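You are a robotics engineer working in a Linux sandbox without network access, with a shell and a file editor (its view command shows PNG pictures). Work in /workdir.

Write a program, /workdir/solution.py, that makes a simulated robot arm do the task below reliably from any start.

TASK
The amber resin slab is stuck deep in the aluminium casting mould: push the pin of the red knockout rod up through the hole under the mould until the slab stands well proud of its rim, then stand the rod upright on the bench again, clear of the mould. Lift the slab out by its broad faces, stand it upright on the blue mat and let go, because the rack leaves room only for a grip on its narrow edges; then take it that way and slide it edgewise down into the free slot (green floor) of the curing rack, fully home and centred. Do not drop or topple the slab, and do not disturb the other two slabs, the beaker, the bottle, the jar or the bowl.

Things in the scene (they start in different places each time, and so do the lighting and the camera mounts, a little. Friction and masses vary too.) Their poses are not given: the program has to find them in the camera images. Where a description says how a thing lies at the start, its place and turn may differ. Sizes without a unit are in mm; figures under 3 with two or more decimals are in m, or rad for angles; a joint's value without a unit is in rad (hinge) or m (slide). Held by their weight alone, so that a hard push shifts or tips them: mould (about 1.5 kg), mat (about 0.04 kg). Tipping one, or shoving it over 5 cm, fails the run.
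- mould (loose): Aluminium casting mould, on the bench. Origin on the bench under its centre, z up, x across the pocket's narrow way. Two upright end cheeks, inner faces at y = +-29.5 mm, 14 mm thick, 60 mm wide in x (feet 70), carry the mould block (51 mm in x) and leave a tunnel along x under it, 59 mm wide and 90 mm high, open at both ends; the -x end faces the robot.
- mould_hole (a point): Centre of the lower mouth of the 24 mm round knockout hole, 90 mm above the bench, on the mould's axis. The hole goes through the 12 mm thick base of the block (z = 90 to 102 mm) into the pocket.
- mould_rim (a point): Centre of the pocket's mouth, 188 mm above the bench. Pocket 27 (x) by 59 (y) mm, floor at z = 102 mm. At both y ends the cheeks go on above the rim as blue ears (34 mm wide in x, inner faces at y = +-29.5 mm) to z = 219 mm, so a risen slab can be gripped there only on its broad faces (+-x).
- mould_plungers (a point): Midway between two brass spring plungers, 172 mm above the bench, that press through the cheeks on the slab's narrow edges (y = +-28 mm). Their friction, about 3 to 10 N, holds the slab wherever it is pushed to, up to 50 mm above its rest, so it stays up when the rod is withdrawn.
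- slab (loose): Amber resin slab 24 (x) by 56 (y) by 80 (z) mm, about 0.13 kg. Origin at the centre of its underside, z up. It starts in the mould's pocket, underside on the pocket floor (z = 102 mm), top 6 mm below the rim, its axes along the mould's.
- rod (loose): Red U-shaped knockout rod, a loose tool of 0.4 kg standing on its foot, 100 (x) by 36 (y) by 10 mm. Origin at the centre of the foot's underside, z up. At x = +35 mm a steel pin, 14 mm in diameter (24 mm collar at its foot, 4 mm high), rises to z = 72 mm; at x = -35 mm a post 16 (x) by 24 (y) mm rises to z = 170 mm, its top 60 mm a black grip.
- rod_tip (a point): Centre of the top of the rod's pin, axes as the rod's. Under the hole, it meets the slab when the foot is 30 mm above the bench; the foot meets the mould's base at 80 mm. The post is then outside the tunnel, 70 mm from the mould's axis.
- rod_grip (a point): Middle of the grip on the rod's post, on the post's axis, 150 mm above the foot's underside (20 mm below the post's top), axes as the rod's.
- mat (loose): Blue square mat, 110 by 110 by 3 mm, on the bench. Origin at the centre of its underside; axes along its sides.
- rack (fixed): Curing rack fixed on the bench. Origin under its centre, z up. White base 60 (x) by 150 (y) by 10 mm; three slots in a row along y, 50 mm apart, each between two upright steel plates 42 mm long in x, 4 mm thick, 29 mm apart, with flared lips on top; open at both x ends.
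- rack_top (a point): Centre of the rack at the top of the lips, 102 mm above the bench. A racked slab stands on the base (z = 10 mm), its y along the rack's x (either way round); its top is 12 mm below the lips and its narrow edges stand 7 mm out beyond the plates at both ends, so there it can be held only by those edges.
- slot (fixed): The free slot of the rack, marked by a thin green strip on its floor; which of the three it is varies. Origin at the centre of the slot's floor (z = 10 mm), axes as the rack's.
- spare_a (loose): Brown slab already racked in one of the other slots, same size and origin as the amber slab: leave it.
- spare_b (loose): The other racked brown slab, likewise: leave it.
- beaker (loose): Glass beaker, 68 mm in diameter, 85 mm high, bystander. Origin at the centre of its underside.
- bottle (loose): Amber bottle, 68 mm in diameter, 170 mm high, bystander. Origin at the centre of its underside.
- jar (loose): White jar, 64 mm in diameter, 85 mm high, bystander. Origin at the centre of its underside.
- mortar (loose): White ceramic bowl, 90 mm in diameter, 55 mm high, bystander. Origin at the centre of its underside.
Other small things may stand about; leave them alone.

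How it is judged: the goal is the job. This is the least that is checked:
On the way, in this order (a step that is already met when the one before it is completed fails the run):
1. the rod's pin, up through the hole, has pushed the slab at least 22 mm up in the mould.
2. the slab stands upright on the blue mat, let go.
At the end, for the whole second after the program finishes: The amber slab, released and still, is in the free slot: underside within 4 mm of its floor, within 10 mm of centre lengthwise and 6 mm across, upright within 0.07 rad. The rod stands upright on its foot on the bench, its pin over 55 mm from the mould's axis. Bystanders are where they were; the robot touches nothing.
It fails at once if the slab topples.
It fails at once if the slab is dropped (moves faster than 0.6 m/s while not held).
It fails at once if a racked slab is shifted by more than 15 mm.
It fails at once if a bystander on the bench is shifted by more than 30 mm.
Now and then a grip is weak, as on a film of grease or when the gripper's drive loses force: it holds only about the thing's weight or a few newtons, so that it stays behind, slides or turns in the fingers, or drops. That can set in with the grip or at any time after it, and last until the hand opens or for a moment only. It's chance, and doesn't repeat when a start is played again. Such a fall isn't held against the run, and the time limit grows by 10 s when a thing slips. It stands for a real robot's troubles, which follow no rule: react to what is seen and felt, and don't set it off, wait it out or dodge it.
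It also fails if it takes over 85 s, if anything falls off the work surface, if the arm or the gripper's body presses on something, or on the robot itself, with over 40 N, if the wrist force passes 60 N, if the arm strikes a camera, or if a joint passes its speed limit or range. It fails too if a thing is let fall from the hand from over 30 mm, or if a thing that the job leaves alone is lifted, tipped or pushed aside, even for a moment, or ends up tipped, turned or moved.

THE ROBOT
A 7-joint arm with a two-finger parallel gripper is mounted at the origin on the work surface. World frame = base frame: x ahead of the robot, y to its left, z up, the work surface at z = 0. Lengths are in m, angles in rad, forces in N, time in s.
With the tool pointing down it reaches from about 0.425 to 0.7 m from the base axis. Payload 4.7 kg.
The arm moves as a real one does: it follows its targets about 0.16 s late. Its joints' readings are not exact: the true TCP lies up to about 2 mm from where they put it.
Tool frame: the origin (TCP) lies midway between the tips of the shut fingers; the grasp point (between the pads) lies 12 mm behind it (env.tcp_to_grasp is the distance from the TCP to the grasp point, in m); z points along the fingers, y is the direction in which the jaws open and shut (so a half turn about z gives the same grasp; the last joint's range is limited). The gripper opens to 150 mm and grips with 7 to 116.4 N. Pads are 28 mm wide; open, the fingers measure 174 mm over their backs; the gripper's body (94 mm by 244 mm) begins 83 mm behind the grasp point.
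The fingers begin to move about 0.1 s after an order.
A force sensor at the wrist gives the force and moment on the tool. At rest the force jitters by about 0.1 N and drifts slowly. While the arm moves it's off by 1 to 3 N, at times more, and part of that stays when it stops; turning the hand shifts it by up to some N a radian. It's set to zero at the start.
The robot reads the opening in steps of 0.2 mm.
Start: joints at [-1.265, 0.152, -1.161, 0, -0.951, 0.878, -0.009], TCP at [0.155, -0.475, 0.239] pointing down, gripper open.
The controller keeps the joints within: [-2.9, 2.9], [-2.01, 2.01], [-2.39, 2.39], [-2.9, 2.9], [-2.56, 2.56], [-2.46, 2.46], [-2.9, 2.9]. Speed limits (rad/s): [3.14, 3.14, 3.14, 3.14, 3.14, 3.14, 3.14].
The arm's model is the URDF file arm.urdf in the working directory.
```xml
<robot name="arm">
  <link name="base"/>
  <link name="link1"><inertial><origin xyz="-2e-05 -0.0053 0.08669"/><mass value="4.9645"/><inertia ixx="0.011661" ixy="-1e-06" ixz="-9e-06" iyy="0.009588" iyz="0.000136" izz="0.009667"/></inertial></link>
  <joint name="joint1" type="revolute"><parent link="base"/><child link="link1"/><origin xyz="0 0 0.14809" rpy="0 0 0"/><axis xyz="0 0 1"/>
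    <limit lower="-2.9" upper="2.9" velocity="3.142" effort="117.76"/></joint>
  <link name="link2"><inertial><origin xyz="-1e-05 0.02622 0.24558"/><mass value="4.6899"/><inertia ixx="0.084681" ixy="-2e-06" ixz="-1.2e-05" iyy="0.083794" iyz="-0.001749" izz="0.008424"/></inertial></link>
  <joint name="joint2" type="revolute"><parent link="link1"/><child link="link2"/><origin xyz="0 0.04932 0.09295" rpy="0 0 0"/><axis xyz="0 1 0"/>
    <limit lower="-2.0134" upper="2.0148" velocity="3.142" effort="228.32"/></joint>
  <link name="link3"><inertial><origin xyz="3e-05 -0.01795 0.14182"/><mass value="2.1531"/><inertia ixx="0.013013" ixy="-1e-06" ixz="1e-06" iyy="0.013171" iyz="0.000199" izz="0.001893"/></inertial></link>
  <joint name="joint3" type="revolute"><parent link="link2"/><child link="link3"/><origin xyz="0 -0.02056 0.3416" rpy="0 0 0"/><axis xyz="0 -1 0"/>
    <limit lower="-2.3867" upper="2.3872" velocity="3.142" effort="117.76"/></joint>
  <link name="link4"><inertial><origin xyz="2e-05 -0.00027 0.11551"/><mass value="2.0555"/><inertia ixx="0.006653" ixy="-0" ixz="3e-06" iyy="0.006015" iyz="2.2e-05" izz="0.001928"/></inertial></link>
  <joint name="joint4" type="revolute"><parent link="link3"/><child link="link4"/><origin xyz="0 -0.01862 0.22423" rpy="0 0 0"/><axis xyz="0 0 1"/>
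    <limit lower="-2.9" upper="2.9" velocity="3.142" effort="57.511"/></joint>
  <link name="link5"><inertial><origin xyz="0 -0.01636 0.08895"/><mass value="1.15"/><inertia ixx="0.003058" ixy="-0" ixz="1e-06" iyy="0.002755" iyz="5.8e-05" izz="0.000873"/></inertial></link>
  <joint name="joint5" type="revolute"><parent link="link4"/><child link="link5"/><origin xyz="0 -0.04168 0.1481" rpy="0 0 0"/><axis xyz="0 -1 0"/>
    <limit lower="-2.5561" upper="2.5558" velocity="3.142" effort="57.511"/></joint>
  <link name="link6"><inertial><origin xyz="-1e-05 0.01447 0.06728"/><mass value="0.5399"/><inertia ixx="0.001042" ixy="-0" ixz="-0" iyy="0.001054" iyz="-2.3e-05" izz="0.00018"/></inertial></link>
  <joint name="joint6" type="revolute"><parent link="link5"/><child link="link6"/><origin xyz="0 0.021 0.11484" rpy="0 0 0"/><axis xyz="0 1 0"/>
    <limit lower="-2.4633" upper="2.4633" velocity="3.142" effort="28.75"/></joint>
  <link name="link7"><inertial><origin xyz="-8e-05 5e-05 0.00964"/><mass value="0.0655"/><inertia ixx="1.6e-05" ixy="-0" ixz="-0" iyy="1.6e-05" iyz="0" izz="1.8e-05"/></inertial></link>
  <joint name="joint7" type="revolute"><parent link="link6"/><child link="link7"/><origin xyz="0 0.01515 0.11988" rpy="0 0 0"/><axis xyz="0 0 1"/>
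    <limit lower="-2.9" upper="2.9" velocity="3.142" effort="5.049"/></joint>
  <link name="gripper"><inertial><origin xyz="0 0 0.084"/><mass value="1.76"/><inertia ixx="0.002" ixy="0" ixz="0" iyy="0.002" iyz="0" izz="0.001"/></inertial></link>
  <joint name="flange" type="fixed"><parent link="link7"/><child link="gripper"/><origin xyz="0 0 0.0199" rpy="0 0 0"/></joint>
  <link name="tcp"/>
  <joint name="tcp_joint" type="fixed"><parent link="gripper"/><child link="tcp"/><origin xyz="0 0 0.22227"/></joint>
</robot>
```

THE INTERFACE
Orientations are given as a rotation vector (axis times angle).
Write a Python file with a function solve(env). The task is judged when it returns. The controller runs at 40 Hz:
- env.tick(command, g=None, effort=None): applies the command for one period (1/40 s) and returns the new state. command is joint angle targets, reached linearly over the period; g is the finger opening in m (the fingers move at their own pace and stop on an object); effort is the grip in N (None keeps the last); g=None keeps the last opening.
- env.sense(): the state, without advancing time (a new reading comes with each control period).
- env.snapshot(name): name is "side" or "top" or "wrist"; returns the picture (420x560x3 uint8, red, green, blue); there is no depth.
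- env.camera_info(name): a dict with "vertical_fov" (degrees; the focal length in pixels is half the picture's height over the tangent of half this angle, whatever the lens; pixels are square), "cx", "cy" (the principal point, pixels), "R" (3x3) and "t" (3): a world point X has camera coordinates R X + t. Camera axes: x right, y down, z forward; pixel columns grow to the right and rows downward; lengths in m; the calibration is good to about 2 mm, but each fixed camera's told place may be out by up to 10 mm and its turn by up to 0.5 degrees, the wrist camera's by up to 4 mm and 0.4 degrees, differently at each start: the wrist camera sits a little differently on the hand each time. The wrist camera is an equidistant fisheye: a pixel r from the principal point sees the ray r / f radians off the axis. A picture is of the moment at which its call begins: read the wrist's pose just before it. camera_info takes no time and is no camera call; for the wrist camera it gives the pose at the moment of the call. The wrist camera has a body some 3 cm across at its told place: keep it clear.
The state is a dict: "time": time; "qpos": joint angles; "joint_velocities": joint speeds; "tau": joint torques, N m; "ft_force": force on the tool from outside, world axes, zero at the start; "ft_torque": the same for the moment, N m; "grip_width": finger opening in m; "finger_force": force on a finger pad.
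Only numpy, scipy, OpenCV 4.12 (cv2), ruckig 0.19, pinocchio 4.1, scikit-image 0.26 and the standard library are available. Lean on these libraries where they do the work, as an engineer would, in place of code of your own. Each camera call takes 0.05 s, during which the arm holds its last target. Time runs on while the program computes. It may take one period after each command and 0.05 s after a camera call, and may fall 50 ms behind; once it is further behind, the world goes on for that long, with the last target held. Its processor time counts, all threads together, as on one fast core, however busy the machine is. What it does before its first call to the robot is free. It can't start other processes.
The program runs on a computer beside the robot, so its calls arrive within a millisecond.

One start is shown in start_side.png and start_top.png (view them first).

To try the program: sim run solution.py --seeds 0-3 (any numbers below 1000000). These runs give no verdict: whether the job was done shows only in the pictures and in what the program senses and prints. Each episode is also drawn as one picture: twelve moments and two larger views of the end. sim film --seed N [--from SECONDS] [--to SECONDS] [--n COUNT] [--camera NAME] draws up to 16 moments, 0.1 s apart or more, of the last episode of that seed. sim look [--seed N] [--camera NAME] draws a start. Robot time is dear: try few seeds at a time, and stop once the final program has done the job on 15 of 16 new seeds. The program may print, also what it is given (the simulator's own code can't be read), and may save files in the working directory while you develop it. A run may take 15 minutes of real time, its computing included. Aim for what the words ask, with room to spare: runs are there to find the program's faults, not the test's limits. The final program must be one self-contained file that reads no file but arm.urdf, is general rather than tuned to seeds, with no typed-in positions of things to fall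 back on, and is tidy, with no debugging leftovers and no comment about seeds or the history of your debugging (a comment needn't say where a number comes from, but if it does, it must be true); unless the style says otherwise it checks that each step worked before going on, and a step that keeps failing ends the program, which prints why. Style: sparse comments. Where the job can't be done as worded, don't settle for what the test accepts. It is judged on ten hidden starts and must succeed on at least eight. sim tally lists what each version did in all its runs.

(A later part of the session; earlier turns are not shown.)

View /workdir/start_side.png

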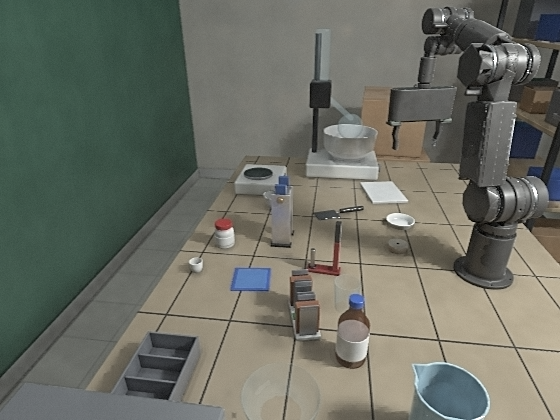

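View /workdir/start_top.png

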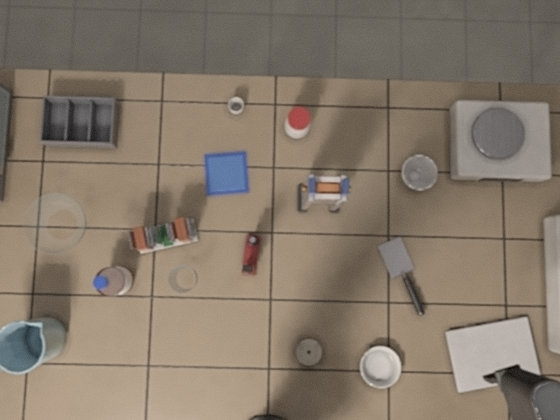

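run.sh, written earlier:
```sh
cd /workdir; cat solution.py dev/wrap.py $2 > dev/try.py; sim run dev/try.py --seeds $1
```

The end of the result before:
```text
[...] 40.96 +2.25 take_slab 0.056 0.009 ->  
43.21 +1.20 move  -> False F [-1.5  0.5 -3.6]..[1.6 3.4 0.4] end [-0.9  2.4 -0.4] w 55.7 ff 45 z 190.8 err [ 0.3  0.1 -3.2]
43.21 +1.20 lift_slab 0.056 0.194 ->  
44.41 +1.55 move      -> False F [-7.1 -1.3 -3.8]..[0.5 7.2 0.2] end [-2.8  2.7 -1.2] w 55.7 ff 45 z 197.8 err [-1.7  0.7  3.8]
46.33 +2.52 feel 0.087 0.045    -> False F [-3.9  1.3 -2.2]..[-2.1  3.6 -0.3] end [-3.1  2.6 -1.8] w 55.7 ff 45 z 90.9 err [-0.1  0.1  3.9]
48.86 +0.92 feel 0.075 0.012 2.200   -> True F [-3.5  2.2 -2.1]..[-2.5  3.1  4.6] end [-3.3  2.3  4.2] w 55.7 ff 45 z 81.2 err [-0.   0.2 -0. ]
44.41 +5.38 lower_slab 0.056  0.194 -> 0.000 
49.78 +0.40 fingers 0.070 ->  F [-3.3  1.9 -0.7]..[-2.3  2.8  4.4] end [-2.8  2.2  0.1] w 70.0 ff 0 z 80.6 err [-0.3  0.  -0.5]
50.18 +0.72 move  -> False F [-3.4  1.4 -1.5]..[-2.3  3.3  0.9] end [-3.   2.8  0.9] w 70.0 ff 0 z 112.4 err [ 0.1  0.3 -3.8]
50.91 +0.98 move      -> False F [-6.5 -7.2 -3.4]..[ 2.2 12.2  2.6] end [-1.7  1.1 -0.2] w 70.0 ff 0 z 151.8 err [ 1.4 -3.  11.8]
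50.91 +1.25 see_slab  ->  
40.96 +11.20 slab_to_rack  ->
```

View /workdir/pics/film_11_2.png

```bash
cd /workdir; for s in 3 13 20 9; do sh dev/run.sh $s; done
```

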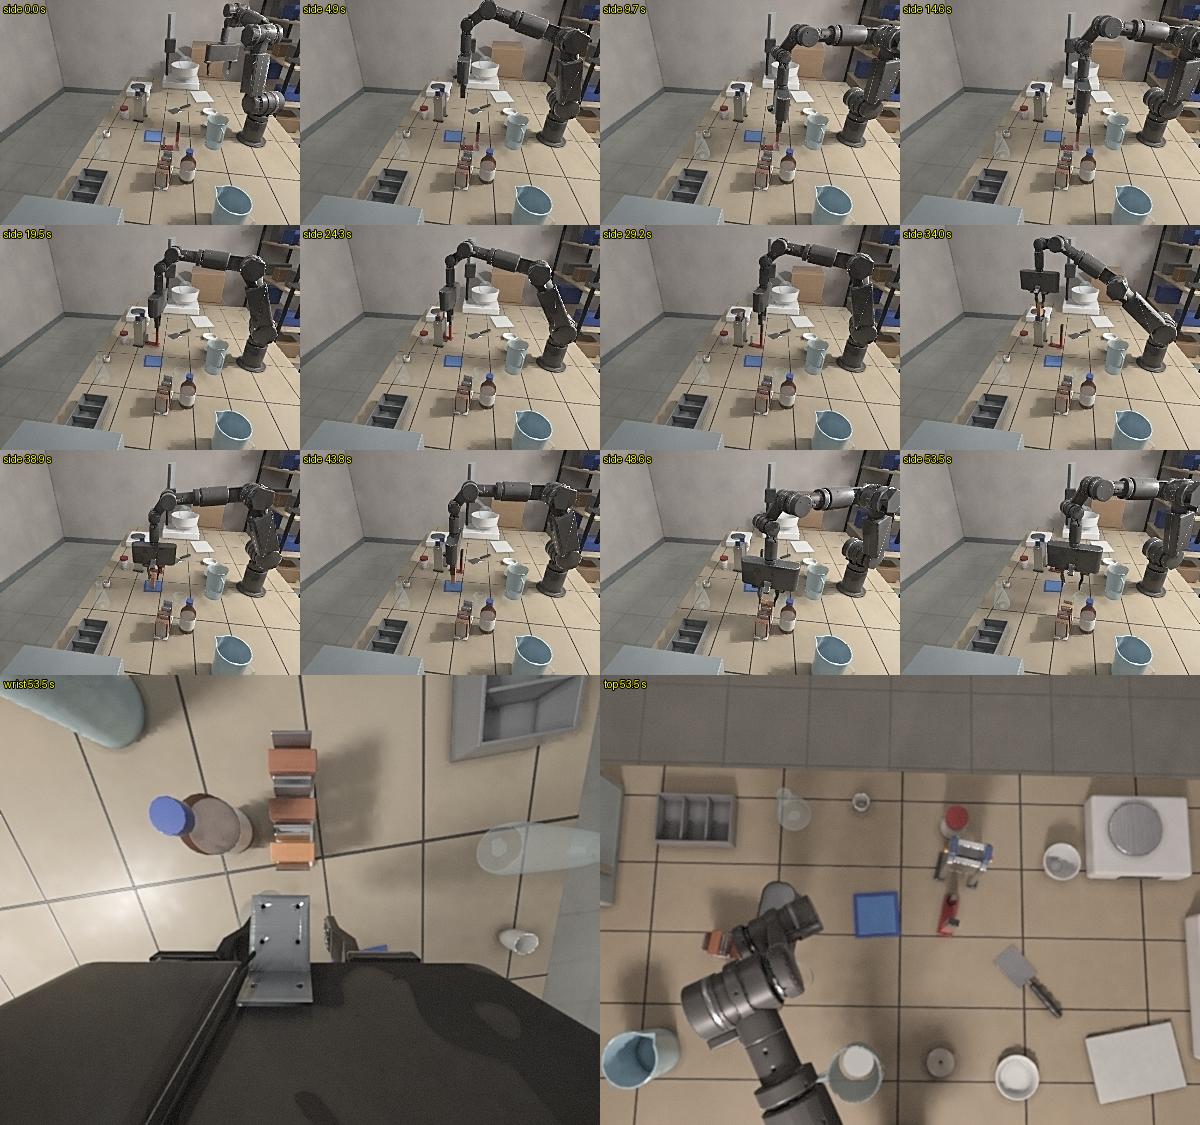

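```text
seed 3: ran (60.71 s, 0.71 s of it while the program computed)
  peaks (forces smoothed over 0.04 s; joint_speed as a share of its limit): {'wrist_N': 8.1, 'joint_speed': 0.78}
  printed:
    done: the slab is in the rack
    slab in slot [ 0.3  0.6  0.   0.3 -0. ] pushes 4 depths ['0.022', '0.027'] short ['-0.002', '0.000'] min ff 44.94518458843231
    log 8
seed 3 drawn, picture: /workdir/pics/film_12_3.png
1 run
seed 13: ran (50.48 s, 0.56 s of it while the program computed)
  peaks (forces smoothed over 0.04 s; joint_speed as a share of its limit): {'wrist_N': 8.53, 'joint_speed': 0.78}
  printed:
    done: the slab is in the rack
    slab in slot [ 0.  -0.2  0.  -0.2  0. ] pushes 1 depths ['0.027', '0.027'] short ['0.000', '-0.000'] min ff 44.73402678966522
    log 9
seed 13 drawn, picture: /workdir/pics/film_13_13.png
1 run
seed 20: ran (54.52 s, 0.74 s of it while the program computed)
  peaks (forces smoothed over 0.04 s; joint_speed as a share of its limit): {'wrist_N': 8.9, 'joint_speed': 0.78}
  printed:
    done: the slab is in the rack
    slab in slot [ 0.2  0.4  0.   0.2 -0. ] pushes 1 depths ['0.027', '0.027'] short ['-0.000', '0.000'] min ff 44.854318499565125
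    log 10
seed 20 drawn, picture: /workdir/pics/film_14_20.png
1 run
seed 9: ran (50.25 s, 0.55 s of it while the program computed)
  peaks (forces smoothed over 0.04 s; joint_speed as a share of its limit): {'wrist_N': 8.71, 'joint_speed': 0.78}
  printed:
    done: the slab is in the rack
    slab in slot [ -0.6   0.7   0.  179.9  -0. ] pushes 1 depths ['0.027', '0.009'] short ['-0.000', '0.000'] min ff 44.894662499427795
    log 11
seed 9 drawn, picture: /workdir/pics/film_15_9.png
1 run
```

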